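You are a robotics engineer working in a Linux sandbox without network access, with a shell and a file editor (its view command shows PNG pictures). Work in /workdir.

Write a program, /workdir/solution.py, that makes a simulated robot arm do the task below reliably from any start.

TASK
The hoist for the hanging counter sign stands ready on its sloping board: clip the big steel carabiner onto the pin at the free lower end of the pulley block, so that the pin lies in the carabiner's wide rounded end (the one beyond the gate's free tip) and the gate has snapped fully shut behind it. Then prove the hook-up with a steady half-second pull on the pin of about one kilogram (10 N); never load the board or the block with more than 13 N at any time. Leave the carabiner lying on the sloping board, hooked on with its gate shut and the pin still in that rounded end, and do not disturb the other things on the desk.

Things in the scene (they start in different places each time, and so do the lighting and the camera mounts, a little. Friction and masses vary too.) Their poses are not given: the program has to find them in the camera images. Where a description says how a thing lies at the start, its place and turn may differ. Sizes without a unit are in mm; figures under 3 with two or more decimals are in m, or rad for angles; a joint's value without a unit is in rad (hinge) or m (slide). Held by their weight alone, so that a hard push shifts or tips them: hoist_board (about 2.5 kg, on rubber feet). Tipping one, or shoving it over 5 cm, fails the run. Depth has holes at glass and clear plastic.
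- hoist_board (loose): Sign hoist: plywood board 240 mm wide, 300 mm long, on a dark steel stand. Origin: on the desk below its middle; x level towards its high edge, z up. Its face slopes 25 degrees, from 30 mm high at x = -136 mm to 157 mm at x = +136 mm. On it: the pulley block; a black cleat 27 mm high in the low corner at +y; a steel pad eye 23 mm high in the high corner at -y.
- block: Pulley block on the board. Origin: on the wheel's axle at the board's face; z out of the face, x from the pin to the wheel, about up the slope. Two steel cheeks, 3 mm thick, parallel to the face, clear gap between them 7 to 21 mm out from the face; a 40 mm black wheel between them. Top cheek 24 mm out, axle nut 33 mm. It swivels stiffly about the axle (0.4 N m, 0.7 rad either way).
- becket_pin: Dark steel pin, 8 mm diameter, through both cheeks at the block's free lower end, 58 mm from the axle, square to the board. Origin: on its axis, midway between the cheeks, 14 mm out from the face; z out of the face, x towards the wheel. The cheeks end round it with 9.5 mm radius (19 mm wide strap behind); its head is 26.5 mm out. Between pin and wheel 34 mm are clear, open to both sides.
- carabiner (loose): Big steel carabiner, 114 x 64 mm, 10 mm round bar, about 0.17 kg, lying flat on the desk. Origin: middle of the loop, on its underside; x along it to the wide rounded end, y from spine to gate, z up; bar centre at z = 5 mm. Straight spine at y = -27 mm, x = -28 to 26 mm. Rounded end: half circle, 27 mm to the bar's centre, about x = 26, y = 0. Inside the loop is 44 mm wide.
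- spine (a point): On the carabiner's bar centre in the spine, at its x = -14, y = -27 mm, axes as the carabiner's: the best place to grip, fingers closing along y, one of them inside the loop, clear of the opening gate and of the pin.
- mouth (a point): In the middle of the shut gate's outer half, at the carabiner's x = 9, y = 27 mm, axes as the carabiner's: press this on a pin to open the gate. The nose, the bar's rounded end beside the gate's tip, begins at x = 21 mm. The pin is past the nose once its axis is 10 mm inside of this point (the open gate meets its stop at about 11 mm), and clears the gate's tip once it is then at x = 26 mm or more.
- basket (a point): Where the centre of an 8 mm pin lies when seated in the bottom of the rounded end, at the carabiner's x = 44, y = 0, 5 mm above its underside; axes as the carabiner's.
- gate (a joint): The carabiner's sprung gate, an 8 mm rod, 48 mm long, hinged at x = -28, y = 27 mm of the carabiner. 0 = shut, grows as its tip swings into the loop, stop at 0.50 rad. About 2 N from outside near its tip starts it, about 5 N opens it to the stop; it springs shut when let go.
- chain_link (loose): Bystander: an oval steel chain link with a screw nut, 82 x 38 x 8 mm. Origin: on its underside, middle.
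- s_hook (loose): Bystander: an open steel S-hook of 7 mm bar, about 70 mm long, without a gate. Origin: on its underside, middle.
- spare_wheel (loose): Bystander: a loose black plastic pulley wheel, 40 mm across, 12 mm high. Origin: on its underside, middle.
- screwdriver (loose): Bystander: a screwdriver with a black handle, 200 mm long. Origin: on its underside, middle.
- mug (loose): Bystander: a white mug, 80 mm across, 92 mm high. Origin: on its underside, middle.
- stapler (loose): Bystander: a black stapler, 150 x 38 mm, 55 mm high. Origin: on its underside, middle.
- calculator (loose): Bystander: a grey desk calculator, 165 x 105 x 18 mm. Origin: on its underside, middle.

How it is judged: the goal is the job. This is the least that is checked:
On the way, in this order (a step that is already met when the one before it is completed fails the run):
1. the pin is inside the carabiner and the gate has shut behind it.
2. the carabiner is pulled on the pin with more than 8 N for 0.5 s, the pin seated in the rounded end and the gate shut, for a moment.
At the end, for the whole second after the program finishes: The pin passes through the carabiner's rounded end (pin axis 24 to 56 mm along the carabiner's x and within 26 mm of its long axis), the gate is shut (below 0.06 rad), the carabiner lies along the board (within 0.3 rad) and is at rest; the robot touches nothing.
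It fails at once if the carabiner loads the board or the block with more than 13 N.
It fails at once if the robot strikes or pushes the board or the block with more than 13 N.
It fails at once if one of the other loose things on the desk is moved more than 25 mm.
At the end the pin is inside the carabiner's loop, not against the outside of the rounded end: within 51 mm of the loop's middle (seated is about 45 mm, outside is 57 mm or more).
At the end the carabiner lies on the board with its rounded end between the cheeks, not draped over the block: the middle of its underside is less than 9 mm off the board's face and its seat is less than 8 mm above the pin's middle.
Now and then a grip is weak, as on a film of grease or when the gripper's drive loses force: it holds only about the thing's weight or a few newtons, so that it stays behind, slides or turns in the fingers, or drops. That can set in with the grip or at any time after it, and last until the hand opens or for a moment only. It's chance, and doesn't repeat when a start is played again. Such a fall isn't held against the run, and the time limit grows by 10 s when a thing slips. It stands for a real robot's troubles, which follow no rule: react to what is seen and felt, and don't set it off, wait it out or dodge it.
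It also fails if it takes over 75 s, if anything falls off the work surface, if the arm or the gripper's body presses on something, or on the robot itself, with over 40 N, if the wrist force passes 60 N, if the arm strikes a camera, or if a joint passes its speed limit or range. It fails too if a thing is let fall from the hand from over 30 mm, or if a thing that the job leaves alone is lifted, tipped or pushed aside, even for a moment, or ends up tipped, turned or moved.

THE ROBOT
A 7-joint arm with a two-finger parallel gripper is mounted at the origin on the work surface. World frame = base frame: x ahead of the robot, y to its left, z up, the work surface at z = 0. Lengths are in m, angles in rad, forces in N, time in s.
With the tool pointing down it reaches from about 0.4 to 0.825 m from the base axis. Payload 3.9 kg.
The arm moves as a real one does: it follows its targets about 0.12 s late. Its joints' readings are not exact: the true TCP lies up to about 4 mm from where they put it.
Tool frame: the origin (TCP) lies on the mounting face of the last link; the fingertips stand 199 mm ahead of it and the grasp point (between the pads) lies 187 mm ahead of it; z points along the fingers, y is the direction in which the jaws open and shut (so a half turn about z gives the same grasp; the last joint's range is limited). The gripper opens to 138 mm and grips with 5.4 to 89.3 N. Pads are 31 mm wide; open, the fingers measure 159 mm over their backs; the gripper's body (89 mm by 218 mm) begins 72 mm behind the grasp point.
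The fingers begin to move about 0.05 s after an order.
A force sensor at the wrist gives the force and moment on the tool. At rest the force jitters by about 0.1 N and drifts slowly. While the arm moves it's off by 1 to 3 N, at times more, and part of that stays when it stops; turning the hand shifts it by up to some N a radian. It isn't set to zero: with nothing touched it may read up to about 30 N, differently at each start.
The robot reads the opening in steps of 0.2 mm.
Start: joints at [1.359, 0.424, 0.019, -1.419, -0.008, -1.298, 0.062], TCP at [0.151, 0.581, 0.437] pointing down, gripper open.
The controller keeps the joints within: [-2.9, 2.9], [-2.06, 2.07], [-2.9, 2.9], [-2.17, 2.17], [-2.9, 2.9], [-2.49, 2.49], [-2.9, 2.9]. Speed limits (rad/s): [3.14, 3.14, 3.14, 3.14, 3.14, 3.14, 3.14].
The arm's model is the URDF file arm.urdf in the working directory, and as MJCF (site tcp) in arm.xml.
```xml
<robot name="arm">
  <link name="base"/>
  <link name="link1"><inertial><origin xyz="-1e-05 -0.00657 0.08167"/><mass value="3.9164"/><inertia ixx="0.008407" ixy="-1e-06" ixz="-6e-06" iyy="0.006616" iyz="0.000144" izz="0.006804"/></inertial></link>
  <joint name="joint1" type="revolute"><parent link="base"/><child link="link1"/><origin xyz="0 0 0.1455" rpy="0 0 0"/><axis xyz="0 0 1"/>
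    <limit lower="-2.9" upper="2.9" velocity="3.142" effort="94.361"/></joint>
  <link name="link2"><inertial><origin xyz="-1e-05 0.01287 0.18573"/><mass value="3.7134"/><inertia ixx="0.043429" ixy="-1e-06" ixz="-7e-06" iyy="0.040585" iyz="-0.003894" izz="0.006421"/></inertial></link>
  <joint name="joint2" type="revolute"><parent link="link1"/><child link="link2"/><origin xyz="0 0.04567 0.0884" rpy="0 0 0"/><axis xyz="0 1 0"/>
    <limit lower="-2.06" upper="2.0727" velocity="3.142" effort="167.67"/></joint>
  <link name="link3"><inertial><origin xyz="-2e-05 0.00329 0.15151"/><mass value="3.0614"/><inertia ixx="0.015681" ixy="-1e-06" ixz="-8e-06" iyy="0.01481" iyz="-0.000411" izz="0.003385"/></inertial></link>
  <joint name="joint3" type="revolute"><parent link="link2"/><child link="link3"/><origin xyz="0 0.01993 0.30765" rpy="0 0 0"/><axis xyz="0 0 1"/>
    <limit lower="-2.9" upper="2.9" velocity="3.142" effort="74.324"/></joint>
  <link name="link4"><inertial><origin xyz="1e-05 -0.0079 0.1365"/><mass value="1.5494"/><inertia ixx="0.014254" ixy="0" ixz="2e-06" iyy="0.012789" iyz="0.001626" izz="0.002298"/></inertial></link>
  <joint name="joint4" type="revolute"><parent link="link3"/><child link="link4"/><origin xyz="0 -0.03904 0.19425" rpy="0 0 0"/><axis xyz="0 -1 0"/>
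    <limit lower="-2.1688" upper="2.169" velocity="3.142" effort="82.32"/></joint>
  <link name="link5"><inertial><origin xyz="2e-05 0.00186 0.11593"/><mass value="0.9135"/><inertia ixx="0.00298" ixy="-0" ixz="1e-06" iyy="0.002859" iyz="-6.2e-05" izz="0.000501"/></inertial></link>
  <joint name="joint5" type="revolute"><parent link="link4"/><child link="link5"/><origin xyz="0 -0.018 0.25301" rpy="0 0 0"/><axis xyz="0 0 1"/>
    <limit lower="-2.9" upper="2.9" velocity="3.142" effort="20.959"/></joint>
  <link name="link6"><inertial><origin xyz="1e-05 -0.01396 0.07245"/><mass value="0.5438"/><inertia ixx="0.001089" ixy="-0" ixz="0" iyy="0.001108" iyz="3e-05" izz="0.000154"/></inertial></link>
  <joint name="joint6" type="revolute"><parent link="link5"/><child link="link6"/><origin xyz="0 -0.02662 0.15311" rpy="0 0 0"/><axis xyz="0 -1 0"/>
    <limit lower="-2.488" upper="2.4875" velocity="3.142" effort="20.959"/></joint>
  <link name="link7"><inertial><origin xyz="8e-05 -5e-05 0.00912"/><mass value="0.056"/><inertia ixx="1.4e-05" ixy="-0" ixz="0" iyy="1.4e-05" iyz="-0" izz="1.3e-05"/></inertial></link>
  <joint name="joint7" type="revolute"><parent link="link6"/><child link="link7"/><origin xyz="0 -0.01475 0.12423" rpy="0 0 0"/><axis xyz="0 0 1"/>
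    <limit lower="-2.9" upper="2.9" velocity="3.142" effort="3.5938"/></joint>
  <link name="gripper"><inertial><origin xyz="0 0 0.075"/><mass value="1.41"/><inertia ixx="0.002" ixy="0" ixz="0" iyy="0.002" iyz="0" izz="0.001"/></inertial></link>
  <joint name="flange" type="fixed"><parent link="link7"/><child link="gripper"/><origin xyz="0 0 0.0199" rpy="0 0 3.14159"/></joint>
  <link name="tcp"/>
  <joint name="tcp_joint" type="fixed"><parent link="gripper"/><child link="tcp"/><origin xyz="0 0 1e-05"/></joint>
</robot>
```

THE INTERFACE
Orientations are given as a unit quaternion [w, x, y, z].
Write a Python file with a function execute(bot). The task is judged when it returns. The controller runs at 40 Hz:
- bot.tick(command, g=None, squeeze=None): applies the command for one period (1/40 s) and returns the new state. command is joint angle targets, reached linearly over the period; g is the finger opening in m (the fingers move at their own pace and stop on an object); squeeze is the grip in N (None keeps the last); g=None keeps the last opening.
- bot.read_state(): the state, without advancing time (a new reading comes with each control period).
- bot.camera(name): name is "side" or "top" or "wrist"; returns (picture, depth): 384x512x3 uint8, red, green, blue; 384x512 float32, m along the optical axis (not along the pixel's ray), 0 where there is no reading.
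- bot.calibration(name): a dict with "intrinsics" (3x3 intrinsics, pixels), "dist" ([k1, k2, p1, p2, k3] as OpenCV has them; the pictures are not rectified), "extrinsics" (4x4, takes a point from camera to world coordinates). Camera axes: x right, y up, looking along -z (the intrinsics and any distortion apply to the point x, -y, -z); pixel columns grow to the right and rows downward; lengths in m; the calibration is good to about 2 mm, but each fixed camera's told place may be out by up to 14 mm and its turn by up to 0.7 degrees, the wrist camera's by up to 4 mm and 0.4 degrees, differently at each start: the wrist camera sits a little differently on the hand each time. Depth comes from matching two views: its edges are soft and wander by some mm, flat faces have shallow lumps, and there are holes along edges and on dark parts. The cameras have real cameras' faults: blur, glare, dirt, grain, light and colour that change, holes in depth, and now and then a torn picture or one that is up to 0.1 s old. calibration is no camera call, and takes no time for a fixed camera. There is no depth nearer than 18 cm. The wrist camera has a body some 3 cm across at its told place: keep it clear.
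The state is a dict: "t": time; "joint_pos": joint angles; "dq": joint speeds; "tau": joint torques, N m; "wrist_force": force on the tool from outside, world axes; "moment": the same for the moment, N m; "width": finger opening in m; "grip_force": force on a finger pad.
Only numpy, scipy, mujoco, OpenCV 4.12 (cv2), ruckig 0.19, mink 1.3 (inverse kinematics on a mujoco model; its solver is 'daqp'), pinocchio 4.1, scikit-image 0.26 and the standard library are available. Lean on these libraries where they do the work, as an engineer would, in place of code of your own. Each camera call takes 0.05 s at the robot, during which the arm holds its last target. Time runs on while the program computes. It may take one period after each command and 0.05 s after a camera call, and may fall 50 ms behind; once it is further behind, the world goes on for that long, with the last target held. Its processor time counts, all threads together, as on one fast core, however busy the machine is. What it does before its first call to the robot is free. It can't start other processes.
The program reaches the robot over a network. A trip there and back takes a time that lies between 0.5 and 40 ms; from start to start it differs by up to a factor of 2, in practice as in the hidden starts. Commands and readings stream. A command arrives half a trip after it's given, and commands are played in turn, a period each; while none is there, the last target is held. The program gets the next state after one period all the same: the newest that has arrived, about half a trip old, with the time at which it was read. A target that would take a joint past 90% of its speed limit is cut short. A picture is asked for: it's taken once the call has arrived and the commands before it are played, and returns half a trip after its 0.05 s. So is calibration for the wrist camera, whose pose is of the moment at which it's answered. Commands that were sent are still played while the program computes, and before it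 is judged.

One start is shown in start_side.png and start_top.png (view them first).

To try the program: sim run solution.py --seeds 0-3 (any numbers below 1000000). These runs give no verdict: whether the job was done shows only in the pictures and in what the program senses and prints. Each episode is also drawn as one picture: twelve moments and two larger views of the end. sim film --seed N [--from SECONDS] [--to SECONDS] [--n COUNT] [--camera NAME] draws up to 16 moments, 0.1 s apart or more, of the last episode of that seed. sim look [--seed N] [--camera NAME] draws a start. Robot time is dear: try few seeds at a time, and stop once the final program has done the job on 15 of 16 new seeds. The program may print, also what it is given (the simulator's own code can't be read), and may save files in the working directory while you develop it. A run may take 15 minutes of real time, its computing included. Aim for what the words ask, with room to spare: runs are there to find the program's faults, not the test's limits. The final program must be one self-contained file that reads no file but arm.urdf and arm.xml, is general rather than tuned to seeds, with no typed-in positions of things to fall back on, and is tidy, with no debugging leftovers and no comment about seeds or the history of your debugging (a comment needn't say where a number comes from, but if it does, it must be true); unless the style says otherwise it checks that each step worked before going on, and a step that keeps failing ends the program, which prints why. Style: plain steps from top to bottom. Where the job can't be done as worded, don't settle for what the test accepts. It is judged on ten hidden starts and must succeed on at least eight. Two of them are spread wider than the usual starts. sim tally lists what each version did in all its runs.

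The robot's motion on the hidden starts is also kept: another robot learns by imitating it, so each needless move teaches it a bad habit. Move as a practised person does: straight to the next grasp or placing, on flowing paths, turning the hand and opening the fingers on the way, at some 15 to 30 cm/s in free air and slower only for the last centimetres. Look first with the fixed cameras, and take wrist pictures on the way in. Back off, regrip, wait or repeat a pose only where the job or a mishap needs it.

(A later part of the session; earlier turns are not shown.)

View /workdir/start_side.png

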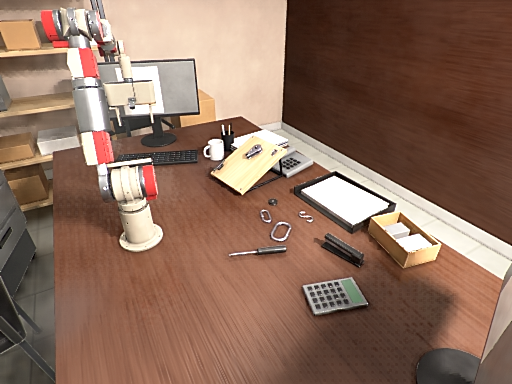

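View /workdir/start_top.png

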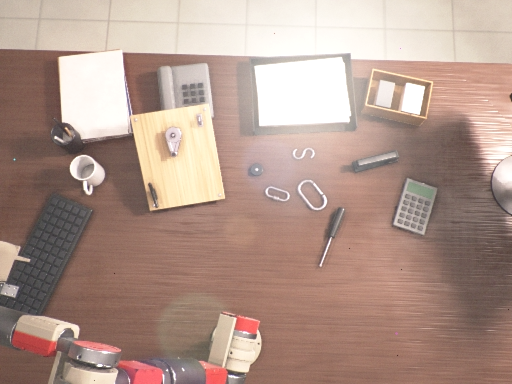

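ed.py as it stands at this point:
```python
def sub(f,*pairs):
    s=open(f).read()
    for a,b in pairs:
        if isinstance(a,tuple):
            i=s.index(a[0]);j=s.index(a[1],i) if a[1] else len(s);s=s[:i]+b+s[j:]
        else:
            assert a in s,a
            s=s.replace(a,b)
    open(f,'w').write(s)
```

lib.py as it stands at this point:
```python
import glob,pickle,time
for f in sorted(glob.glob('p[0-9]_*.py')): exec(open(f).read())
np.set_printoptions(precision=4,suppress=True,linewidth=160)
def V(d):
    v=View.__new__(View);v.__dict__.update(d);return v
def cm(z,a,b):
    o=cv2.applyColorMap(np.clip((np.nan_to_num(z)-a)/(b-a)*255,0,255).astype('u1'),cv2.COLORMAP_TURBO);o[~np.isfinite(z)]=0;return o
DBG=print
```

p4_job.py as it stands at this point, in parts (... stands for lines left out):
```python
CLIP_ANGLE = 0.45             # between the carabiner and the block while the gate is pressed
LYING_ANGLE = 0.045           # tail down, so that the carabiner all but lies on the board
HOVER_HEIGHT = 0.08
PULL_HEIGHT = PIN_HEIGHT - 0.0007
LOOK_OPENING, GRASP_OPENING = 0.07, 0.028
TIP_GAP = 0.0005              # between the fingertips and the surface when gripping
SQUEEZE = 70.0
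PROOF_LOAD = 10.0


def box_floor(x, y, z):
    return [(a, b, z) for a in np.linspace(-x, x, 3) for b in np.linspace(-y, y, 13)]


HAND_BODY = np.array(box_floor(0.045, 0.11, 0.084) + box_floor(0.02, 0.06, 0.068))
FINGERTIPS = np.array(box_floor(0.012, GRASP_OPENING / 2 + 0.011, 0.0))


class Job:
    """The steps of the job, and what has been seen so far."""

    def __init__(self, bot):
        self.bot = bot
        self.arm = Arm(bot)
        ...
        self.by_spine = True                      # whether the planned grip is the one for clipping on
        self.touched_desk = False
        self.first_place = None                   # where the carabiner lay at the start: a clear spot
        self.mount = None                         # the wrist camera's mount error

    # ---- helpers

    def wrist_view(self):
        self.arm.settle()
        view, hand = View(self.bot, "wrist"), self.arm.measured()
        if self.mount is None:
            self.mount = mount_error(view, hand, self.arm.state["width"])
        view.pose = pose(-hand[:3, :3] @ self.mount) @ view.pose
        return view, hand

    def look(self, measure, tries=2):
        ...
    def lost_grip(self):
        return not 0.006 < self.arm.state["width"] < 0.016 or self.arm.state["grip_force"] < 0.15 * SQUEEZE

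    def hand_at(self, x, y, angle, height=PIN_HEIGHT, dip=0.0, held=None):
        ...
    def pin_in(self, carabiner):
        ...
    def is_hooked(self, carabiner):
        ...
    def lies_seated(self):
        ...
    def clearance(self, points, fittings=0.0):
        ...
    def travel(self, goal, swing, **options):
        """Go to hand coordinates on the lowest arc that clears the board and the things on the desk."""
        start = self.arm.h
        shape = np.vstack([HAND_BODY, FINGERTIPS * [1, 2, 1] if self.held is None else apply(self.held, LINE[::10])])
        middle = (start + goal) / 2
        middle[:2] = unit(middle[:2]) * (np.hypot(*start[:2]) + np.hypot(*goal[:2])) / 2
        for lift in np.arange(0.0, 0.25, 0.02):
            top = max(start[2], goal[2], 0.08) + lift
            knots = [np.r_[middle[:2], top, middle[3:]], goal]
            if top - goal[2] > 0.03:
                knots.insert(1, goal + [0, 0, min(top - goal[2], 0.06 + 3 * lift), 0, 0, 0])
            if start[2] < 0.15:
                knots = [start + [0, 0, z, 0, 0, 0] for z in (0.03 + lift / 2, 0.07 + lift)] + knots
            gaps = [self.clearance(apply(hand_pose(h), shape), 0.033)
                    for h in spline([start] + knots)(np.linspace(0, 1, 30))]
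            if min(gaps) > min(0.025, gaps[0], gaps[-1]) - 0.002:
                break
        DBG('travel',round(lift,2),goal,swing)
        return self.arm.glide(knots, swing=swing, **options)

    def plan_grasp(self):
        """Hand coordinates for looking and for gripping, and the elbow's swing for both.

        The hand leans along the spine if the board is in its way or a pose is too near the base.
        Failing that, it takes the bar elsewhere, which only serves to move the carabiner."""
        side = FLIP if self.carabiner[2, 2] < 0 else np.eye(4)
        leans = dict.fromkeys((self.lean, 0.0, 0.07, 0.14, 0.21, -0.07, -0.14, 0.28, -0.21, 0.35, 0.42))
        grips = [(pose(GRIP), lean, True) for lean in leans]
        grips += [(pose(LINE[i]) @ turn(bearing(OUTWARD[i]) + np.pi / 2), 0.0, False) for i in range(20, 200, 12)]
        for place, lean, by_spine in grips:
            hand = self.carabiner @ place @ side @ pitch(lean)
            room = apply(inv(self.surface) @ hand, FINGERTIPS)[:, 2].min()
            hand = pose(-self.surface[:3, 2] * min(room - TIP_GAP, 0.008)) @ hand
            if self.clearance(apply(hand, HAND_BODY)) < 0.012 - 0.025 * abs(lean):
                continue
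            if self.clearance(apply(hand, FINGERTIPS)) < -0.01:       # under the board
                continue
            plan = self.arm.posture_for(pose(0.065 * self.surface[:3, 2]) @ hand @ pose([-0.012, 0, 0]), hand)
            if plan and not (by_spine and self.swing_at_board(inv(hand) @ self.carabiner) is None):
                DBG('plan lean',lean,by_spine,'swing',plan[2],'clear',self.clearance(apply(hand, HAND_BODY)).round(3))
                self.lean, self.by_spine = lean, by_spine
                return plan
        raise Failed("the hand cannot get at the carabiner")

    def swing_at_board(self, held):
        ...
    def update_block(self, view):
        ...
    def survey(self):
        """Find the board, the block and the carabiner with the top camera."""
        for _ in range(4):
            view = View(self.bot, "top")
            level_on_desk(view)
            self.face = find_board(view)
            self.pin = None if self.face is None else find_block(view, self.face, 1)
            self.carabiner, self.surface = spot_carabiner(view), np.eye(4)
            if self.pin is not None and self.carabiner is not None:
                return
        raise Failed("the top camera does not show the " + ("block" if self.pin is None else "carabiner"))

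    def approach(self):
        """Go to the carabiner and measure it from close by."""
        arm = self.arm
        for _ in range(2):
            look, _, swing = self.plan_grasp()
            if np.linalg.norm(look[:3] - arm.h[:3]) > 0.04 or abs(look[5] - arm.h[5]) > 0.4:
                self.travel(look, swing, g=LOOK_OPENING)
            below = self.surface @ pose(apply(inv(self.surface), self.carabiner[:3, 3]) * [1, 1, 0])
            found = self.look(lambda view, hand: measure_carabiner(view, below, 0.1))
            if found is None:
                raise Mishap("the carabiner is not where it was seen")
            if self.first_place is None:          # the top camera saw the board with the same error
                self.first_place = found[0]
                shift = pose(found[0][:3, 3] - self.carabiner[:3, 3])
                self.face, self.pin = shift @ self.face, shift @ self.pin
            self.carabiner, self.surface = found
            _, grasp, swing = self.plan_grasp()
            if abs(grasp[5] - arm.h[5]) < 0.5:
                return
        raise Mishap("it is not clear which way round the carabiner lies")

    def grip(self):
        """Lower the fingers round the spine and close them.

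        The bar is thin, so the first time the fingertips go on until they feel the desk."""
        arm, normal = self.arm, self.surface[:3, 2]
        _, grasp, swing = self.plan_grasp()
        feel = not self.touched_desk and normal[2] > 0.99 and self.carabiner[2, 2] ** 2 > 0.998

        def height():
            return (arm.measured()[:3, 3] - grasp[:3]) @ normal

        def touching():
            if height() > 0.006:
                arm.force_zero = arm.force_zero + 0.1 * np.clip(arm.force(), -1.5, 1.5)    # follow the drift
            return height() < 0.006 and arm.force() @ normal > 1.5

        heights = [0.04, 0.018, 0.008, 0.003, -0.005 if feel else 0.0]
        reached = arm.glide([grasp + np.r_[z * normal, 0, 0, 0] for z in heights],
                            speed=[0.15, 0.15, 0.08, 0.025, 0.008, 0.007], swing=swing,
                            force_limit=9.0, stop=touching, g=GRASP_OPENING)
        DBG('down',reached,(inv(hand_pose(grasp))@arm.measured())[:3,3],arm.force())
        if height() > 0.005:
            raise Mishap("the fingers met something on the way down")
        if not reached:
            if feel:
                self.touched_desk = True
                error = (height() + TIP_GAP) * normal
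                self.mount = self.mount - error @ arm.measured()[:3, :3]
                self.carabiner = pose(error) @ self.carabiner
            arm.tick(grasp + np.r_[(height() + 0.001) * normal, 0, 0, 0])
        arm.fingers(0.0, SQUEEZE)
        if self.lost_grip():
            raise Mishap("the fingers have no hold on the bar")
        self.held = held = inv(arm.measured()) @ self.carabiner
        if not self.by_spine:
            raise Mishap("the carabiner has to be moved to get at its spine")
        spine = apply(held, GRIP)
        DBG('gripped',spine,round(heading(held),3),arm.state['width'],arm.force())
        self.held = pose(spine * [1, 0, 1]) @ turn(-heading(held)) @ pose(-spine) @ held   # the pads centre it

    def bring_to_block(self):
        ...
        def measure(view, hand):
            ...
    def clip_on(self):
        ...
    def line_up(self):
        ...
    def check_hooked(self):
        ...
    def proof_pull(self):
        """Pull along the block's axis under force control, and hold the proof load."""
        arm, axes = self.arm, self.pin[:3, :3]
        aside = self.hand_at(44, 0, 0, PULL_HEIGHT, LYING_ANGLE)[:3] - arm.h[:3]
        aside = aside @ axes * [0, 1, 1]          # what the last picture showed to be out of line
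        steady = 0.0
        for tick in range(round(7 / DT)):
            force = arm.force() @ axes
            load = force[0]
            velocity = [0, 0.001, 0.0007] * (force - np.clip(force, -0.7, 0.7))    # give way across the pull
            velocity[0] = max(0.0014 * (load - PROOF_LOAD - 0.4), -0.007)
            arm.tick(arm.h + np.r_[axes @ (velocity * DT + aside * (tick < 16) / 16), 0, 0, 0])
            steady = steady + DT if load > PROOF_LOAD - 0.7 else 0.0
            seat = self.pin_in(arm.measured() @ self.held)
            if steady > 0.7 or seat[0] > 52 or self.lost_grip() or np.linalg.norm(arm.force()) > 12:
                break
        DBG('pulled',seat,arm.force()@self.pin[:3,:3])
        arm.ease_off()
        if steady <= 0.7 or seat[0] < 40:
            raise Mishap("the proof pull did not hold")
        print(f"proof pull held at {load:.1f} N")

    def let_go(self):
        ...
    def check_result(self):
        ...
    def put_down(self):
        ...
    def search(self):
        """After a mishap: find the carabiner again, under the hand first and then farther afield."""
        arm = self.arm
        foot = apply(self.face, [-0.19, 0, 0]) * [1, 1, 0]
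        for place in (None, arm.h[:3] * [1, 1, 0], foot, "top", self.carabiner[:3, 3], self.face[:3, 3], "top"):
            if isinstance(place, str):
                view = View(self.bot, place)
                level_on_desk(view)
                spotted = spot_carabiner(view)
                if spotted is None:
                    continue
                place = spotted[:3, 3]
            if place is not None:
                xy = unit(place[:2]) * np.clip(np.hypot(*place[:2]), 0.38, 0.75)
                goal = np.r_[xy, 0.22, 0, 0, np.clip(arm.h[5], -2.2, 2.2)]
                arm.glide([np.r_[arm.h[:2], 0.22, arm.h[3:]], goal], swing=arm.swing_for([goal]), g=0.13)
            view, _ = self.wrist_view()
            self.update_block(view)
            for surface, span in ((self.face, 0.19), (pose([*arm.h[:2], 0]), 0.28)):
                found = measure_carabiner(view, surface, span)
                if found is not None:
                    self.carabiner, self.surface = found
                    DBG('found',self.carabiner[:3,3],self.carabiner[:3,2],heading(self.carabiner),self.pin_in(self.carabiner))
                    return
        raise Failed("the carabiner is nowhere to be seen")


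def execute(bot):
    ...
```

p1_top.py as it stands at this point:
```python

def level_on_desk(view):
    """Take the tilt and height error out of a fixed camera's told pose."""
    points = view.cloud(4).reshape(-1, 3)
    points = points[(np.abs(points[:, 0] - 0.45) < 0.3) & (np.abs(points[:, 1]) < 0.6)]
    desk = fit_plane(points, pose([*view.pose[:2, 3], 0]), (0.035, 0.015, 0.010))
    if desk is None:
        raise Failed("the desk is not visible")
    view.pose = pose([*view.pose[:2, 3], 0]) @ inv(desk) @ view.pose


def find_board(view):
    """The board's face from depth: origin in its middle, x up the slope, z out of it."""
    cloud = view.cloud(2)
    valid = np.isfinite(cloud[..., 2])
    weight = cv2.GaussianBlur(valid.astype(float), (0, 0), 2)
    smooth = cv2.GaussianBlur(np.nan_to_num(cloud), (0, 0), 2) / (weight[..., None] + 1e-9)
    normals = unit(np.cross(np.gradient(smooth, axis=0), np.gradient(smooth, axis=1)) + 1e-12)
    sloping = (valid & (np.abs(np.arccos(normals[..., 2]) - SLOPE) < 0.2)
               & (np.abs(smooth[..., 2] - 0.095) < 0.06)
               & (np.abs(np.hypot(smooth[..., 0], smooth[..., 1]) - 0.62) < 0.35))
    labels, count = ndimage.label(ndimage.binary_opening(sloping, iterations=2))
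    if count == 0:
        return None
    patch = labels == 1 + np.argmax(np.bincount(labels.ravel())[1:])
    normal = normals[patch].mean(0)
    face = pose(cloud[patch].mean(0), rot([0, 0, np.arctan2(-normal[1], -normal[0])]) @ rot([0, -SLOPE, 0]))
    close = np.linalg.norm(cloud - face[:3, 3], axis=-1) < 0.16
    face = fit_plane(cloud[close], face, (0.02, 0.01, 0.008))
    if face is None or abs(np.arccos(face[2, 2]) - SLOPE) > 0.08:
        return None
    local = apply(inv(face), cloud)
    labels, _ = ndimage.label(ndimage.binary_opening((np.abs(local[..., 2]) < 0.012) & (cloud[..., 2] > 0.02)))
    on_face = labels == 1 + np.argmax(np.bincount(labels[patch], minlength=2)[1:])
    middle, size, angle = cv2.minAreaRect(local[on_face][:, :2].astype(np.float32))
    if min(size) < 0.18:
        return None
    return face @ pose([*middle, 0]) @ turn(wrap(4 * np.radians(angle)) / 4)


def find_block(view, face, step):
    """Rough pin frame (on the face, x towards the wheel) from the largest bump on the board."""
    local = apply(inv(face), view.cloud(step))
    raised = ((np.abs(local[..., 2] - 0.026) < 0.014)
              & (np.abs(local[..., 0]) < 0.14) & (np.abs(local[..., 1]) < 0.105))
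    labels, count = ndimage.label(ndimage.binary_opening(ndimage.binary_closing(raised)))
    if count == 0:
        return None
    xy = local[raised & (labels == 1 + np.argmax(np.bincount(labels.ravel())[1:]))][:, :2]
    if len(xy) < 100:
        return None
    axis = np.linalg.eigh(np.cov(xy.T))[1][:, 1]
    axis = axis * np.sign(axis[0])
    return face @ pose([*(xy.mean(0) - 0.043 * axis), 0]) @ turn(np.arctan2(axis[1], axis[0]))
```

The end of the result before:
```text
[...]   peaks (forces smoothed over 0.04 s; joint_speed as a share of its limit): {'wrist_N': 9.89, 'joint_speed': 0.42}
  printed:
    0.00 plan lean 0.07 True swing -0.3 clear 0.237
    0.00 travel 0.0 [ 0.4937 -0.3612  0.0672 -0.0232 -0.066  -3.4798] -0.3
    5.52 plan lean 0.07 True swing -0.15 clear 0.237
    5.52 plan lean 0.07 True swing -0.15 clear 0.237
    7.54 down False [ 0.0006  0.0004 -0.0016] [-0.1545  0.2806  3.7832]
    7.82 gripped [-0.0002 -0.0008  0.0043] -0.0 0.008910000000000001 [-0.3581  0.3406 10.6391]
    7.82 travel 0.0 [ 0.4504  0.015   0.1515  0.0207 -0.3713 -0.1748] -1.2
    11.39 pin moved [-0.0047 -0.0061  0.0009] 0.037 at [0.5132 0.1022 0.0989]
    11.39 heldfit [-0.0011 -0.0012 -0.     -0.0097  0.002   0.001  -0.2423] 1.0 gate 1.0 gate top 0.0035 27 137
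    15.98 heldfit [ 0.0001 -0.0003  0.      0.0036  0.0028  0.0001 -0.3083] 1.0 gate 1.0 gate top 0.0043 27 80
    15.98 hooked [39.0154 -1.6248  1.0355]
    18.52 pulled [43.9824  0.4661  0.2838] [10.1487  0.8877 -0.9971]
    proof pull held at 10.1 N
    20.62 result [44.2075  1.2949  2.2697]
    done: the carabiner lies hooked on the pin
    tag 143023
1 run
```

```bash
cd /workdir; python - <<'E'
from ed import sub
sub('p4_job.py',("0.15 * SQUEEZE","0.5 * SQUEEZE"),
(("        aside = self.hand_at(44","            steady = steady"),'''        steady = 0.0
        for _ in range(round(7 / DT)):
            force = arm.force() @ axes
            load = force[0]
            astray = apply(inv(self.pin) @ arm.measured() @ self.held, BASKET) - [0, 0, PULL_HEIGHT]
            # Across the pull, keep the basket on the pin but give way to side loads.
            velocity = [0, 0.001, 0.0007] * (force - np.clip(force, -0.7, 0.7)) - [0, 1.2, 0.8] * astray
            velocity[0] = max(0.0014 * (load - PROOF_LOAD - 0.4), -0.007)
            arm.tick(arm.h + np.r_[axes @ velocity * DT, 0, 0, 0])
'''),
("box_floor(0.02, 0.06, 0.068))","box_floor(0.02, 0.06, 0.068) + [(0.1, -0.011, 0.16)])"),
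("HAND_BODY =","# Outlines in the hand frame: the gripper's body, finger carriages and camera; the opened fingertips.\nHAND_BODY ="),
("+ 0.011, 0.0))\n","+ 0.011, 0.0))\nWIDE_FINGERTIPS = np.array(box_floor(0.012, LOOK_OPENING / 2 + 0.013, 0.0))\n"),
("FINGERTIPS * [1, 2, 1]","WIDE_FINGERTIPS"),
('''            plan = self.arm.posture_for(pose(0.065 * self.surface[:3, 2]) @ hand @ pose([-0.012, 0, 0]), hand)
''','''            for height in (0.065, 0.08, 0.095, 0.11, 0.125):
                look = pose(height * self.surface[:3, 2]) @ hand @ pose([-0.012, 0, 0])
                if self.clearance(apply(look, np.vstack([HAND_BODY, WIDE_FINGERTIPS]))) > 0.035:
                    break
            plan = self.arm.posture_for(look, hand)
'''),
(('''        """Find the board, the block''',"    def approach"),'''        """Find the board, the block and the carabiner with the top camera, or else the side camera."""
        for name in ("top", "top", "side", "top", "side"):
            view = self.fixed_view(name)
            if self.pin is None:
                self.face = find_board(view)
                self.pin = None if self.face is None else find_block(view, self.face, 1)
            if self.carabiner is None:
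                self.carabiner, self.surface = spot_carabiner(view), np.eye(4)
            if self.pin is not None and self.carabiner is not None:
                return
        raise Failed("the fixed cameras do not show the " + ("block" if self.pin is None else "carabiner"))

'''),
("    def wrist_view(",'''    def fixed_view(self, name):
        view = View(self.bot, name)
        level_on_desk(view)
        return view

    def wrist_view('''),
('''                view = View(self.bot, place)
                level_on_desk(view)
                spotted = spot_carabiner(view)
''','''                spotted = spot_carabiner(self.fixed_view(place))
'''),
('foot, "top", self.carabiner[:3, 3], self.face[:3, 3], "top"','"side", foot, "top", self.carabiner[:3, 3], self.face[:3, 3]'),
("the top camera saw the board with the same error","a fixed camera's error is much the same for the board"),
('''            self.held = held = ''','''            self.held = held = ''') if False else ("        self.held = held = inv","        self.held = held = inv"))
sub('p1_top.py',('''    if desk is None:
        raise Failed("the desk is not visible")
    view.pose''','''    if desk is not None:
        view.pose'''))
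E
cat > build.sh <<'E'
cat p[0-4]_*.py | grep -v "^ *DBG(" | python -c "
import sys,re
print(re.sub(r'\n{4,}','\n\n\n',sys.stdin.read()).rstrip())" > solution.py
cat p[0-4]_*.py dbg.py > run.py
E
bash build.sh; cat > a12.py <<'E'
from lib import *
class B:
    def __init__(s,o): s.o=o
    def camera(s,n): return s.o[n][:2]
    def calibration(s,n): return s.o[n][2]
for f in glob.glob('d/cap*'):
  for n in ('top','side'):
    v=View(B(pickle.load(open(f,'rb'))),n);level_on_desk(v);F=find_board(v);P=None if F is None else find_block(v,F,1);C=spot_carabiner(v)
    print(n,[None if T is None else (T[:3,3],round(heading(T),2)) for T in (F,P,C)])
E
python a12.py; cat solution.py
```

```text
top [(array([0.5253, 0.2083, 0.0921]), np.float64(0.09)), (array([0.5401, 0.2009, 0.0987]), np.float64(0.25)), (array([ 0.4246, -0.0782,  0.005 ]), np.float64(-2.88))]
side [(array([0.5392, 0.1806, 0.0905]), np.float64(0.08)), None, (array([ 0.439 , -0.1031,  0.005 ]), np.float64(-2.89))]
top [(array([0.5511, 0.1203, 0.0915]), np.float64(0.1)), (array([0.5725, 0.1089, 0.1008]), np.float64(0.34)), (array([ 0.512 , -0.1312,  0.005 ]), np.float64(-2.94))]
side [(array([0.535 , 0.1177, 0.091 ]), np.float64(0.11)), (array([0.5561, 0.1065, 0.1003]), np.float64(0.39)), (array([ 0.4997, -0.1297,  0.005 ]), np.float64(-2.95))]
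"""Clip the carabiner onto the pulley block's pin, proof-load it and lay it on the board."""
from functools import lru_cache

import cv2
import mink
import mujoco
import numpy as np
from scipy import ndimage
from scipy.interpolate import BSpline
from scipy.optimize import least_squares, minimize
from scipy.spatial import KDTree
from scipy.spatial.transform import Rotation

cv2.setNumThreads(1)

DT = 1 / 40
TIP = 0.199                                   # fingertips ahead of the TCP
SLOPE = np.radians(25)
PIN_TO_AXLE = 0.058
PIN_HEIGHT = 0.014                            # middle of the gap between the cheeks, off the face
CHEEK_TOP = 0.024
BAR = 0.005                                   # radius of the carabiner's bar
# The carabiner frame used here lies in the plane of the bar's centre line.
GRIP = np.array([-0.012, -0.027, 0.0])         # on the spine
TIP_MARK = np.array([0.012, 0.006, 0.0013])  # middle of the lowest strip of a finger's camera-side face


class Failed(Exception):
    """A step did not work and cannot be put right."""


class Mishap(Exception):
    """A step did not work; the carabiner has to be put down and taken again."""


# ---------------------------------------------------------------- geometry

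def pose(p=(0, 0, 0), R=np.eye(3)):
    T = np.eye(4)
    T[:3, :3], T[:3, 3] = R, p
    return T


def rot(v):
    return Rotation.from_rotvec(v).as_matrix()


def turn(angle):
    return pose(R=rot([0, 0, angle]))


def pitch(angle):
    return pose(R=rot([0, angle, 0]))


def planar(x):
    return pose([x[0], x[1], 0]) @ turn(x[2])


def spatial(x):
    return pose(x[:3], rot(x[3:6]))


def inv(T):
    return pose(-T[:3, :3].T @ T[:3, 3], T[:3, :3].T)


def apply(T, points):
    return (np.reshape(points, (-1, 3)) @ T[:3, :3].T + T[:3, 3]).reshape(np.shape(points))


def unit(v):
    return v / np.linalg.norm(v, axis=-1, keepdims=True)


def wrap(angle):
    return (angle + np.pi) % (2 * np.pi) - np.pi


def heading(T):
    return np.arctan2(T[1, 0], T[0, 0])


def fit_plane(points, plane, tolerances):
    """Refine a plane (a pose with z as its normal) on the points that lie near it."""
    for tolerance in tolerances:
        near = points[np.abs(apply(inv(plane), points)[:, 2]) < tolerance]
        if len(near) < 50:
            return None
        middle = near.mean(0)
        z = np.linalg.eigh(np.cov((near - middle).T))[1][:, 0]
        z = z * np.sign(z @ plane[:3, 2])
        y = unit(np.cross(z, plane[:3, 0]))
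        origin = plane[:3, 3] - z * (z @ (plane[:3, 3] - middle))
        plane = pose(origin, np.column_stack([np.cross(y, z), y, z]))
    return plane


# ---------------------------------------------------------------- pictures

@lru_cache
def pixel_rays(shape, K, dist):
    pixels = np.mgrid[:shape[0], :shape[1]][::-1].reshape(2, -1).T.astype(np.float32)
    xy = cv2.undistortPoints(pixels[:, None].copy(), np.reshape(K, (3, 3)), np.array(dist))
    return np.dstack([xy.reshape(*shape, 2), np.ones(shape)])


class View:
    """One picture with its depth and calibration."""

    def __init__(self, bot, name):
        self.rgb, self.depth = bot.camera(name)
        calibration = bot.calibration(name)
        self.K = np.array(calibration["intrinsics"], float)
        self.dist = np.array(calibration["dist"], float)
        self.pose = np.array(calibration["extrinsics"]) @ np.diag([1.0, -1, -1, 1])  # OpenCV axes

    def project(self, points):
        p = apply(inv(self.pose), points)
        x, y = p[..., 0] / p[..., 2], p[..., 1] / p[..., 2]
        k1, k2, p1, p2, k3 = self.dist
        r2 = np.minimum(x * x + y * y, 1.3)
        radial = 1 + r2 * (k1 + r2 * (k2 + r2 * k3))
        u = x * radial + 2 * p1 * x * y + p2 * (r2 + 2 * x * x)
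        v = y * radial + 2 * p2 * x * y + p1 * (r2 + 2 * y * y)
        return np.stack([u * self.K[0, 0] + self.K[0, 2], v * self.K[1, 1] + self.K[1, 2]], -1)

    def cloud(self, step, rows=slice(None), depth=None):
        """World points of every step-th pixel, NaN where there is no depth."""
        rays = pixel_rays(self.depth.shape, tuple(self.K.ravel()), tuple(self.dist))[rows][::step, ::step]
        depth = (self.depth if depth is None else depth)[rows][::step, ::step, None]
        return apply(self.pose, rays * np.where(depth > 0, depth, np.nan))

    def sample(self, image, points, outside=0.0):
        """Values of an image of this view at a 2-D array of world points."""
        pixels = self.project(points).astype(np.float32)
        return cv2.remap(image, pixels, None, cv2.INTER_LINEAR, borderValue=outside)

    def height_above(self, plane, points):
        """Height over a plane of what is seen in the direction of each point, NaN if unknown."""
        depth = cv2.medianBlur(self.depth, 3)
        scale = self.sample(np.where(depth > 0, depth, np.nan), points, np.nan)
        scale = scale / apply(inv(self.pose), points)[..., 2]
        return apply(inv(plane), self.pose[:3, 3] + (points - self.pose[:3, 3]) * scale[..., None])[..., 2]


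def plane_grid(plane, x_range, y_range, cell):
    x, y = np.meshgrid(np.arange(*x_range, cell), np.arange(*y_range, cell))
    return apply(plane, np.stack([x, y, 0 * x], -1))


def level_on_desk(view):
    """Take the tilt and height error out of a fixed camera's told pose."""
    points = view.cloud(4).reshape(-1, 3)
    points = points[(np.abs(points[:, 0] - 0.45) < 0.3) & (np.abs(points[:, 1]) < 0.6)]
    desk = fit_plane(points, pose([*view.pose[:2, 3], 0]), (0.035, 0.015, 0.010))
    if desk is not None:
        view.pose = pose([*view.pose[:2, 3], 0]) @ inv(desk) @ view.pose


def find_board(view):
    """The board's face from depth: origin in its middle, x up the slope, z out of it."""
    cloud = view.cloud(2)
    valid = np.isfinite(cloud[..., 2])
    weight = cv2.GaussianBlur(valid.astype(float), (0, 0), 2)
    smooth = cv2.GaussianBlur(np.nan_to_num(cloud), (0, 0), 2) / (weight[..., None] + 1e-9)
    normals = unit(np.cross(np.gradient(smooth, axis=0), np.gradient(smooth, axis=1)) + 1e-12)
    sloping = (valid & (np.abs(np.arccos(normals[..., 2]) - SLOPE) < 0.2)
               & (np.abs(smooth[..., 2] - 0.095) < 0.06)
               & (np.abs(np.hypot(smooth[..., 0], smooth[..., 1]) - 0.62) < 0.35))
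    labels, count = ndimage.label(ndimage.binary_opening(sloping, iterations=2))
    if count == 0:
        return None
    patch = labels == 1 + np.argmax(np.bincount(labels.ravel())[1:])
    normal = normals[patch].mean(0)
    face = pose(cloud[patch].mean(0), rot([0, 0, np.arctan2(-normal[1], -normal[0])]) @ rot([0, -SLOPE, 0]))
    close = np.linalg.norm(cloud - face[:3, 3], axis=-1) < 0.16
    face = fit_plane(cloud[close], face, (0.02, 0.01, 0.008))
    if face is None or abs(np.arccos(face[2, 2]) - SLOPE) > 0.08:
        return None
    local = apply(inv(face), cloud)
    labels, _ = ndimage.label(ndimage.binary_opening((np.abs(local[..., 2]) < 0.012) & (cloud[..., 2] > 0.02)))
    on_face = labels == 1 + np.argmax(np.bincount(labels[patch], minlength=2)[1:])
    middle, size, angle = cv2.minAreaRect(local[on_face][:, :2].astype(np.float32))
    if min(size) < 0.18:
        return None
    return face @ pose([*middle, 0]) @ turn(wrap(4 * np.radians(angle)) / 4)


def find_block(view, face, step):
    """Rough pin frame (on the face, x towards the wheel) from the largest bump on the board."""
    local = apply(inv(face), view.cloud(step))
    raised = ((np.abs(local[..., 2] - 0.026) < 0.014)
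              & (np.abs(local[..., 0]) < 0.14) & (np.abs(local[..., 1]) < 0.105))
    labels, count = ndimage.label(ndimage.binary_opening(ndimage.binary_closing(raised)))
    if count == 0:
        return None
    xy = local[raised & (labels == 1 + np.argmax(np.bincount(labels.ravel())[1:]))][:, :2]
    if len(xy) < 100:
        return None
    axis = np.linalg.eigh(np.cov(xy.T))[1][:, 1]
    axis = axis * np.sign(axis[0])
    return face @ pose([*(xy.mean(0) - 0.043 * axis), 0]) @ turn(np.arctan2(axis[1], axis[0]))


def off_cheek(xy):
    """Signed distance from the outline of the block's cheek, in the pin's frame."""
    x, y = xy[:, 0], np.abs(xy[:, 1])
    along = np.clip((x + 0.258 * y) / PIN_TO_AXLE, 0, 1)
    return np.hypot(x - along * PIN_TO_AXLE, y) - (0.0095 + along * 0.0145)


def measure_block(view, face):
    """Exact pin frame from a wrist view: the face from depth, then the top cheek's outline."""
    cloud = view.cloud(3).reshape(-1, 3)
    inside = np.all(np.abs(apply(inv(face), cloud)[:, :2]) < [0.14, 0.11], axis=1)
    face = fit_plane(cloud[inside], face, (0.018, 0.005, 0.002))
    pin = None if face is None else find_block(view, face, 2)
    if pin is None:
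        return None
    grid = plane_grid(pin @ pose([0, 0, CHEEK_TOP]), (-0.025, 0.1), (-0.04, 0.04), 0.0005)
    height = view.height_above(face, grid)
    cheek, beside = np.abs(height - 0.027) < 0.011, height <= 0.016
    rim = (cheek & ndimage.binary_dilation(beside)) | (beside & ndimage.binary_dilation(cheek))
    rim = apply(inv(pin), grid[rim])
    if len(rim) < 300:
        return None
    fit = least_squares(lambda x: off_cheek(apply(inv(planar(x)), rim)) - x[3], np.zeros(4),
                        loss="cauchy", f_scale=0.001, x_scale=[1, 1, 20, 1])
    return pin @ planar(fit.x) if np.mean(np.abs(fit.fun) < 0.0015) > 0.6 else None


def centre_line():
    """Points 1 mm apart round the carabiner's bar and along its gate, and the radius at each."""
    arc = np.linspace(np.pi / 2, -np.pi / 2, 30)
    corner = np.array([(-28, -27), (-40, -24), (-48, -15.5), (-51, -5)])
    frame = np.vstack([np.c_[26 + 27 * np.cos(arc), 27 * np.sin(arc)], corner, corner[::-1] * [1, -1]])
    along = np.r_[0, np.cumsum(np.linalg.norm(np.diff(frame, axis=0), axis=1))]
    bar = np.column_stack([np.interp(np.arange(0, along[-1]), along, c) for c in frame.T])
    gate = np.c_[np.arange(-27, 17), np.full(44, 27)]
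    points = np.pad(np.vstack([bar, gate]), ((0, 0), (0, 1))) / 1000
    return points, np.r_[np.full(len(bar), BAR), np.full(len(gate), 0.004)]


LINE, RADIUS = centre_line()
OUTWARD = unit(np.cross([0, 0, 1], np.roll(LINE, -2, 0) - np.roll(LINE, 2, 0)))
LINE_TREE = KDTree(LINE)
FLIP = pose(R=np.diag([1.0, -1, -1]))
WAYS_ROUND = [np.eye(4), turn(np.pi), FLIP, turn(np.pi) @ FLIP]


def off_carabiner(points):
    """Distance of points in the carabiner's frame from its surface."""
    distance, nearest = LINE_TREE.query(points)
    return distance - RADIUS[nearest]


def find_loops(evidence, grid, plane, count):
    """Poses at which a map with 2 mm cells best matches a thin loop of the carabiner's size."""
    best, best_angle = np.full(evidence.shape, -np.inf), np.zeros(evidence.shape)
    for angle in np.arange(0, np.pi, np.pi / 18):
        kernel = np.zeros((75, 75), np.float32)
        for offset, weight in ((0, 1.0), (-0.010, -0.5), (0.010, -0.5)):
            cells = np.round(apply(turn(angle), LINE + offset * OUTWARD) / 0.002).astype(int) + 37
            np.add.at(kernel, (cells[:, 1], cells[:, 0]), weight / len(LINE))
        score = cv2.filter2D(evidence.astype(np.float32), -1, cv2.GaussianBlur(kernel, (0, 0), 1.0),
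                             borderType=cv2.BORDER_CONSTANT)
        best_angle[score > best] = angle
        best = np.maximum(best, score)
    loops = []
    for _ in range(count):
        at = np.unravel_index(np.argmax(best), best.shape)
        loops.append(pose(grid[at], plane[:3, :3]) @ turn(best_angle[at]))
        best[np.linalg.norm(grid - grid[at], axis=-1) < 0.03] = -np.inf
    return loops


def notch(values_at, carabiner):
    """How deeply the values along the bar dip where the gate's tip meets the nose."""
    profile = values_at(plane_grid(carabiner, (0.0085, 0.033), (0.024, 0.0305), 0.001)).mean(0)
    return np.nan_to_num(min(profile[:7].mean(), profile[-7:].mean()) - profile[9:16].min())


def spot_carabiner(view):
    """Rough pose of the carabiner on the desk from a fixed camera: a loop that is bright all round."""
    plane = pose([0, 0, BAR])
    grid = plane_grid(plane, (0.2, 0.86), (-0.6, 0.6), 0.002)
    light = cv2.GaussianBlur(view.rgb[..., 1:].mean(2).astype(np.float32), (0, 0), 0.5)
    ridges = cv2.morphologyEx(view.sample(light, grid), cv2.MORPH_TOPHAT, np.ones((9, 9), np.uint8))
    rings = np.array([LINE + offset * OUTWARD for offset in (-0.002, 0.002, -0.009, 0.009)])

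    def contrast(T):
        values = view.sample(light, apply(T, rings))
        return values[:2].mean(0) - values[2:].max(0)

    def refined(T):
        fit = minimize(lambda x: -contrast(T @ planar(x)).mean(), np.zeros(3), method="Nelder-Mead",
                       options={"initial_simplex": np.vstack([np.zeros(3), np.diag([0.002, 0.002, 0.06])]),
                                "maxfev": 50})
        return T @ planar(fit.x)

    loops = [refined(T) for T in find_loops(np.sqrt(np.minimum(ridges, 80)), grid, plane, 5)]
    loop = max(loops, key=lambda T: np.percentile(contrast(T), 20))
    if np.percentile(contrast(loop), 20) < 6:
        return None
    return max((loop @ way for way in WAYS_ROUND[:2]), key=lambda T: notch(lambda p: view.sample(light, p), T))


def measure_carabiner(view, surface, span):
    """Exact pose of the carabiner and of the surface under it, from wrist depth.

    Searches within span of the surface's origin; None if it is not there."""
    cloud = view.cloud(2)
    local = apply(inv(surface), cloud)
    within = np.all(np.abs(local[..., :2]) < span, axis=-1) & (np.abs(local[..., 2] - 0.02) < 0.038)
    surface = fit_plane(cloud[within][::3], surface, (0.012, 0.004, 0.002))
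    if surface is None:
        return None
    depth = cv2.medianBlur(view.depth, 3)[::2, ::2]
    size = int(0.010 * view.K[0, 0] / np.median(depth[within])) | 1
    thin = cloud[within & (cv2.morphologyEx(depth, cv2.MORPH_BLACKHAT, np.ones((size, size), np.uint8)) > 0.0055)]
    grid = plane_grid(surface, (-span, span), (-span, span), 0.002)
    borders = -span - 0.001 + 0.002 * np.arange(len(grid) + 1)
    evidence = np.histogram2d(*apply(inv(surface), thin).T[1::-1], [borders, borders])[0] > 0
    for loop in find_loops(evidence, grid, surface, 3):
        points = thin[off_carabiner(apply(inv(loop), thin) * [1, 1, 0]) < 0.005]
        carabiner = fit_carabiner(view, points, loop) if len(points) > 100 else None
        if carabiner is not None:
            return carabiner, surface
< truncated lines 334-679 >
...            knots = [start + [0, 0, z, 0, 0, 0] for z in (0.03 + lift / 2, 0.07 + lift)] + knots
            gaps = [self.clearance(apply(hand_pose(h), shape), 0.033)
                    for h in spline([start] + knots)(np.linspace(0, 1, 30))]
            if min(gaps) > min(0.025, gaps[0], gaps[-1]) - 0.002:
                break
        return self.arm.glide(knots, swing=swing, **options)

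    def plan_grasp(self):
        """Hand coordinates for looking and for gripping, and the elbow's swing for both.

        The hand leans along the spine if the board is in its way or a pose is too near the base.
        Failing that, it takes the bar elsewhere, which only serves to move the carabiner."""
        side = FLIP if self.carabiner[2, 2] < 0 else np.eye(4)
        leans = dict.fromkeys((self.lean, 0.0, 0.07, 0.14, 0.21, -0.07, -0.14, 0.28, -0.21, 0.35, 0.42))
        grips = [(pose(GRIP), lean, True) for lean in leans]
        grips += [(pose(LINE[i]) @ turn(bearing(OUTWARD[i]) + np.pi / 2), 0.0, False) for i in range(20, 200, 12)]
        for place, lean, by_spine in grips:
            hand = self.carabiner @ place @ side @ pitch(lean)
            room = apply(inv(self.surface) @ hand, FINGERTIPS)[:, 2].min()
            hand = pose(-self.surface[:3, 2] * min(room - TIP_GAP, 0.008)) @ hand
            if self.clearance(apply(hand, HAND_BODY)) < 0.012 - 0.025 * abs(lean):
                continue
            if self.clearance(apply(hand, FINGERTIPS)) < -0.01:       # under the board
                continue
            for height in (0.065, 0.08, 0.095, 0.11, 0.125):
                look = pose(height * self.surface[:3, 2]) @ hand @ pose([-0.012, 0, 0])
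                if self.clearance(apply(look, np.vstack([HAND_BODY, WIDE_FINGERTIPS]))) > 0.035:
                    break
            plan = self.arm.posture_for(look, hand)
            if plan and not (by_spine and self.swing_at_board(inv(hand) @ self.carabiner) is None):
                self.lean, self.by_spine = lean, by_spine
                return plan
        raise Failed("the hand cannot get at the carabiner")

    def swing_at_board(self, held):
        return self.arm.swing_for([self.hand_at(10, 76, CLIP_ANGLE, HOVER_HEIGHT, held=held),
                                   self.hand_at(12, 56, CLIP_ANGLE, held=held),
                                   self.hand_at(50, 0, 0, dip=LYING_ANGLE, held=held)])

    def update_block(self, view):
        pin = measure_block(view, self.face)
        if pin is not None:
            shift = pin @ turn(-heading(inv(self.pin) @ pin)) @ inv(self.pin)
            self.pin, self.face = pin, shift @ self.face
        return pin is not None

    # ---- steps

    def survey(self):
        """Find the board, the block and the carabiner with the top camera, or else the side camera."""
        for name in ("top", "top", "side", "top", "side"):
            view = self.fixed_view(name)
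            if self.pin is None:
                self.face = find_board(view)
                self.pin = None if self.face is None else find_block(view, self.face, 1)
            if self.carabiner is None:
                self.carabiner, self.surface = spot_carabiner(view), np.eye(4)
            if self.pin is not None and self.carabiner is not None:
                return
        raise Failed("the fixed cameras do not show the " + ("block" if self.pin is None else "carabiner"))

    def approach(self):
        """Go to the carabiner and measure it from close by."""
        arm = self.arm
        for _ in range(2):
            look, _, swing = self.plan_grasp()
            if np.linalg.norm(look[:3] - arm.h[:3]) > 0.04 or abs(look[5] - arm.h[5]) > 0.4:
                self.travel(look, swing, g=LOOK_OPENING)
            below = self.surface @ pose(apply(inv(self.surface), self.carabiner[:3, 3]) * [1, 1, 0])
            found = self.look(lambda view, hand: measure_carabiner(view, below, 0.1))
            if found is None:
                raise Mishap("the carabiner is not where it was seen")
            if self.first_place is None:          # a fixed camera's error is much the same for the board
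                self.first_place = found[0]
                shift = pose(found[0][:3, 3] - self.carabiner[:3, 3])
                self.face, self.pin = shift @ self.face, shift @ self.pin
            self.carabiner, self.surface = found
            _, grasp, swing = self.plan_grasp()
            if abs(grasp[5] - arm.h[5]) < 0.5:
                return
        raise Mishap("it is not clear which way round the carabiner lies")

    def grip(self):
        """Lower the fingers round the spine and close them.

        The bar is thin, so the first time the fingertips go on until they feel the desk."""
        arm, normal = self.arm, self.surface[:3, 2]
        _, grasp, swing = self.plan_grasp()
        feel = not self.touched_desk and normal[2] > 0.99 and self.carabiner[2, 2] ** 2 > 0.998

        def height():
            return (arm.measured()[:3, 3] - grasp[:3]) @ normal

        def touching():
            if height() > 0.006:
                arm.force_zero = arm.force_zero + 0.1 * np.clip(arm.force(), -1.5, 1.5)    # follow the drift
            return height() < 0.006 and arm.force() @ normal > 1.5

        heights = [0.04, 0.018, 0.008, 0.003, -0.005 if feel else 0.0]
        reached = arm.glide([grasp + np.r_[z * normal, 0, 0, 0] for z in heights],
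                            speed=[0.15, 0.15, 0.08, 0.025, 0.008, 0.007], swing=swing,
                            force_limit=9.0, stop=touching, g=GRASP_OPENING)
        if height() > 0.005:
            raise Mishap("the fingers met something on the way down")
        if not reached:
            if feel:
                self.touched_desk = True
                error = (height() + TIP_GAP) * normal
                self.mount = self.mount - error @ arm.measured()[:3, :3]
                self.carabiner = pose(error) @ self.carabiner
            arm.tick(grasp + np.r_[(height() + 0.001) * normal, 0, 0, 0])
        arm.fingers(0.0, SQUEEZE)
        if self.lost_grip():
            raise Mishap("the fingers have no hold on the bar")
        self.held = held = inv(arm.measured()) @ self.carabiner
        if not self.by_spine:
            raise Mishap("the carabiner has to be moved to get at its spine")
        spine = apply(held, GRIP)
        self.held = pose(spine * [1, 0, 1]) @ turn(-heading(held)) @ pose(-spine) @ held   # the pads centre it

    def bring_to_block(self):
        """Carry the carabiner over the board and measure it and the pin in one picture."""
        hover = self.hand_at(8, 72, CLIP_ANGLE, HOVER_HEIGHT)
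        if not self.travel(hover, self.swing_at_board(self.held), stop=self.lost_grip):
            raise Mishap("the grip gave way while carrying")

        def measure(view, hand):
            return measure_held(view, hand, self.held, self.pin) if self.update_block(view) else None

        found = self.look(measure, tries=1)
        if found is None:                         # glare or dirt may hide the block from here
            self.arm.glide([self.hand_at(-4, 82, CLIP_ANGLE, HOVER_HEIGHT + 0.015)], speed=0.1)
            found = self.look(measure)
        if found is None or found[0][:3, 2] @ self.held[:3, 2] < np.cos(0.15):
            raise Mishap("the carabiner has turned in the fingers, or the block cannot be seen")
        self.held = found[0]

    def clip_on(self):
        """Press the gate on the pin, pass the nose and swing the rounded end in line with the block."""
        route = [(self.hand_at(10, 61, CLIP_ANGLE, 0.03), 0.12),
                 (self.hand_at(10, 55, CLIP_ANGLE), 0.05),
                 (self.hand_at(10, 48, CLIP_ANGLE), 0.022),
                 (self.hand_at(10, 40, CLIP_ANGLE), 0.016),      # the gate enters between the cheeks
                 (self.hand_at(10, 31, CLIP_ANGLE), 0.018),
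                 (self.hand_at(11, 23, CLIP_ANGLE), 0.018),
                 (self.hand_at(19, 15, CLIP_ANGLE), 0.018),      # midway between the nose and the open gate
                 (self.hand_at(27, 8, CLIP_ANGLE), 0.025),       # the gate snaps shut
                 (self.hand_at(31, 4, CLIP_ANGLE * 0.85), 0.035),
                 (self.hand_at(39, 0, 0, PULL_HEIGHT, LYING_ANGLE), 0.05)]
        poses, speeds = zip(*route)
        hover = self.arm.h
        if not self.arm.glide(poses, speed=(0.15, *speeds), spin=0.9, force_limit=7.5, stop=self.lost_grip):
            x, y, _ = self.pin_in(self.arm.measured() @ self.held)
            if x < 21 and self.arm.state["width"] > 0.004:        # not past the gate: back out
                way_out = [self.hand_at(10, max(y, 25), CLIP_ANGLE), poses[2], poses[1]] if y < 50 else []
                self.arm.glide([*way_out, poses[0], hover], speed=[0.02] * (len(way_out) + 1) + [0.06, 0.12],
                               force_limit=7.5)
            raise Mishap("the carabiner did not go on to the pin")

    def line_up(self):
        """Bring a carabiner that is already on the pin in line with the block."""
        if not self.arm.glide([self.hand_at(39, 0, 0, PULL_HEIGHT, LYING_ANGLE)], speed=0.025, spin=0.5,
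                              force_limit=7.5, stop=self.lost_grip):
            raise Mishap("the carabiner is caught on the block")
        self.arm.settle()

    def check_hooked(self):
        found = self.look(lambda view, hand: measure_held(view, hand, self.held, self.pin))
        if found is None:
            raise Mishap("the carabiner has moved in the fingers")
        self.held, gate_shut = found
        if not (gate_shut and self.is_hooked(self.arm.measured() @ self.held)):
            raise Mishap("the gate has not shut behind the pin")

    def proof_pull(self):
        """Pull along the block's axis under force control, and hold the proof load."""
        arm, axes = self.arm, self.pin[:3, :3]
        steady = 0.0
        for _ in range(round(7 / DT)):
            force = arm.force() @ axes
            load = force[0]
            astray = apply(inv(self.pin) @ arm.measured() @ self.held, BASKET) - [0, 0, PULL_HEIGHT]
            # Across the pull, keep the basket on the pin but give way to side loads.
            velocity = [0, 0.001, 0.0007] * (force - np.clip(force, -0.7, 0.7)) - [0, 1.2, 0.8] * astray
            velocity[0] = max(0.0014 * (load - PROOF_LOAD - 0.4), -0.007)
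            arm.tick(arm.h + np.r_[axes @ velocity * DT, 0, 0, 0])
            steady = steady + DT if load > PROOF_LOAD - 0.7 else 0.0
            seat = self.pin_in(arm.measured() @ self.held)
            if steady > 0.7 or seat[0] > 52 or self.lost_grip() or np.linalg.norm(arm.force()) > 12:
                break
        arm.ease_off()
        if steady <= 0.7 or seat[0] < 40:
            raise Mishap("the proof pull did not hold")
        print(f"proof pull held at {load:.1f} N")

    def let_go(self):
        """Open the fingers and rise clear."""
        arm = self.arm
        arm.fingers(GRASP_OPENING)
        self.held = None
        arm.glide([arm.target() @ pose([0, 0, 0.07])], speed=0.15)

    def check_result(self):
        """The carabiner must lie on the board with the pin in its rounded end."""
        found = self.look(lambda view, hand: measure_carabiner(view, self.pin @ pose([-0.04, 0, 0]), 0.1))
        if found is None:
            raise Mishap("the carabiner is not lying by the block")
        self.carabiner, self.surface = found
        if not self.lies_seated():
            raise Mishap("the pin is not in the rounded end")

    def put_down(self):
        """After a mishap: let go, but first take a carabiner that is held aloft back to the desk."""
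        arm = self.arm
        low = min(arm.h[2], self.clearance(arm.h[None, :3])) < 0.018
        holding = self.held is not None and arm.state["width"] > 0.004
        if holding and not (low and self.by_spine):
            carabiner = self.first_place @ (FLIP if self.held[2, 2] * self.first_place[2, 2] < 0 else np.eye(4))
            hand = pose([0, 0, 0.003]) @ carabiner @ inv(self.held)
            slant = 0.03 * carabiner[:3, 1] + [0, 0, 0.08]        # a dangling loop tips over flat this way
            plan = arm.posture_for(pose(slant) @ hand, hand)
            if plan is None:
                raise Failed("there is no place to put the carabiner down")
            above, down, swing = plan
            if np.linalg.norm(arm.h[:3] - down[:3]) > 0.1 or low:
                self.travel(above, swing, stop=lambda: arm.state["width"] < 0.004)
            if arm.state["width"] < 0.004:
                holding = False
            else:
                arm.glide([down], speed=[0.1, 0.025], swing=swing, force_limit=15.0, squeeze=20.0)
        if holding or low:
            self.let_go()
        self.held = None

    def search(self):
        """After a mishap: find the carabiner again, under the hand first and then farther afield."""
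        arm = self.arm
        foot = apply(self.face, [-0.19, 0, 0]) * [1, 1, 0]
        for place in (None, arm.h[:3] * [1, 1, 0], "side", foot, "top", self.carabiner[:3, 3], self.face[:3, 3]):
            if isinstance(place, str):
                spotted = spot_carabiner(self.fixed_view(place))
                if spotted is None:
                    continue
                place = spotted[:3, 3]
            if place is not None:
                xy = unit(place[:2]) * np.clip(np.hypot(*place[:2]), 0.38, 0.75)
                goal = np.r_[xy, 0.22, 0, 0, np.clip(arm.h[5], -2.2, 2.2)]
                arm.glide([np.r_[arm.h[:2], 0.22, arm.h[3:]], goal], swing=arm.swing_for([goal]), g=0.13)
            view, _ = self.wrist_view()
            self.update_block(view)
            for surface, span in ((self.face, 0.19), (pose([*arm.h[:2], 0]), 0.28)):
                found = measure_carabiner(view, surface, span)
                if found is not None:
                    self.carabiner, self.surface = found
                    return
        raise Failed("the carabiner is nowhere to be seen")


def execute(bot):
    job = Job(bot)
    try:
        job.survey()
        for _ in range(5):
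            proved = False
            try:
                job.approach()
                job.grip()
                if job.is_hooked(job.carabiner):
                    job.line_up()
                else:
                    job.bring_to_block()
                    job.clip_on()
                    job.check_hooked()
                job.proof_pull()
                proved = True
                job.let_go()
                job.check_result()
                break
            except Mishap as mishap:
                print("mishap:", mishap)
                job.put_down()
                job.search()
                if proved and job.lies_seated():
                    break
        else:
            raise Failed("too many mishaps")
        print("done: the carabiner lies hooked on the pin")
    except Failed as failure:
        print("gave up:", failure)
```

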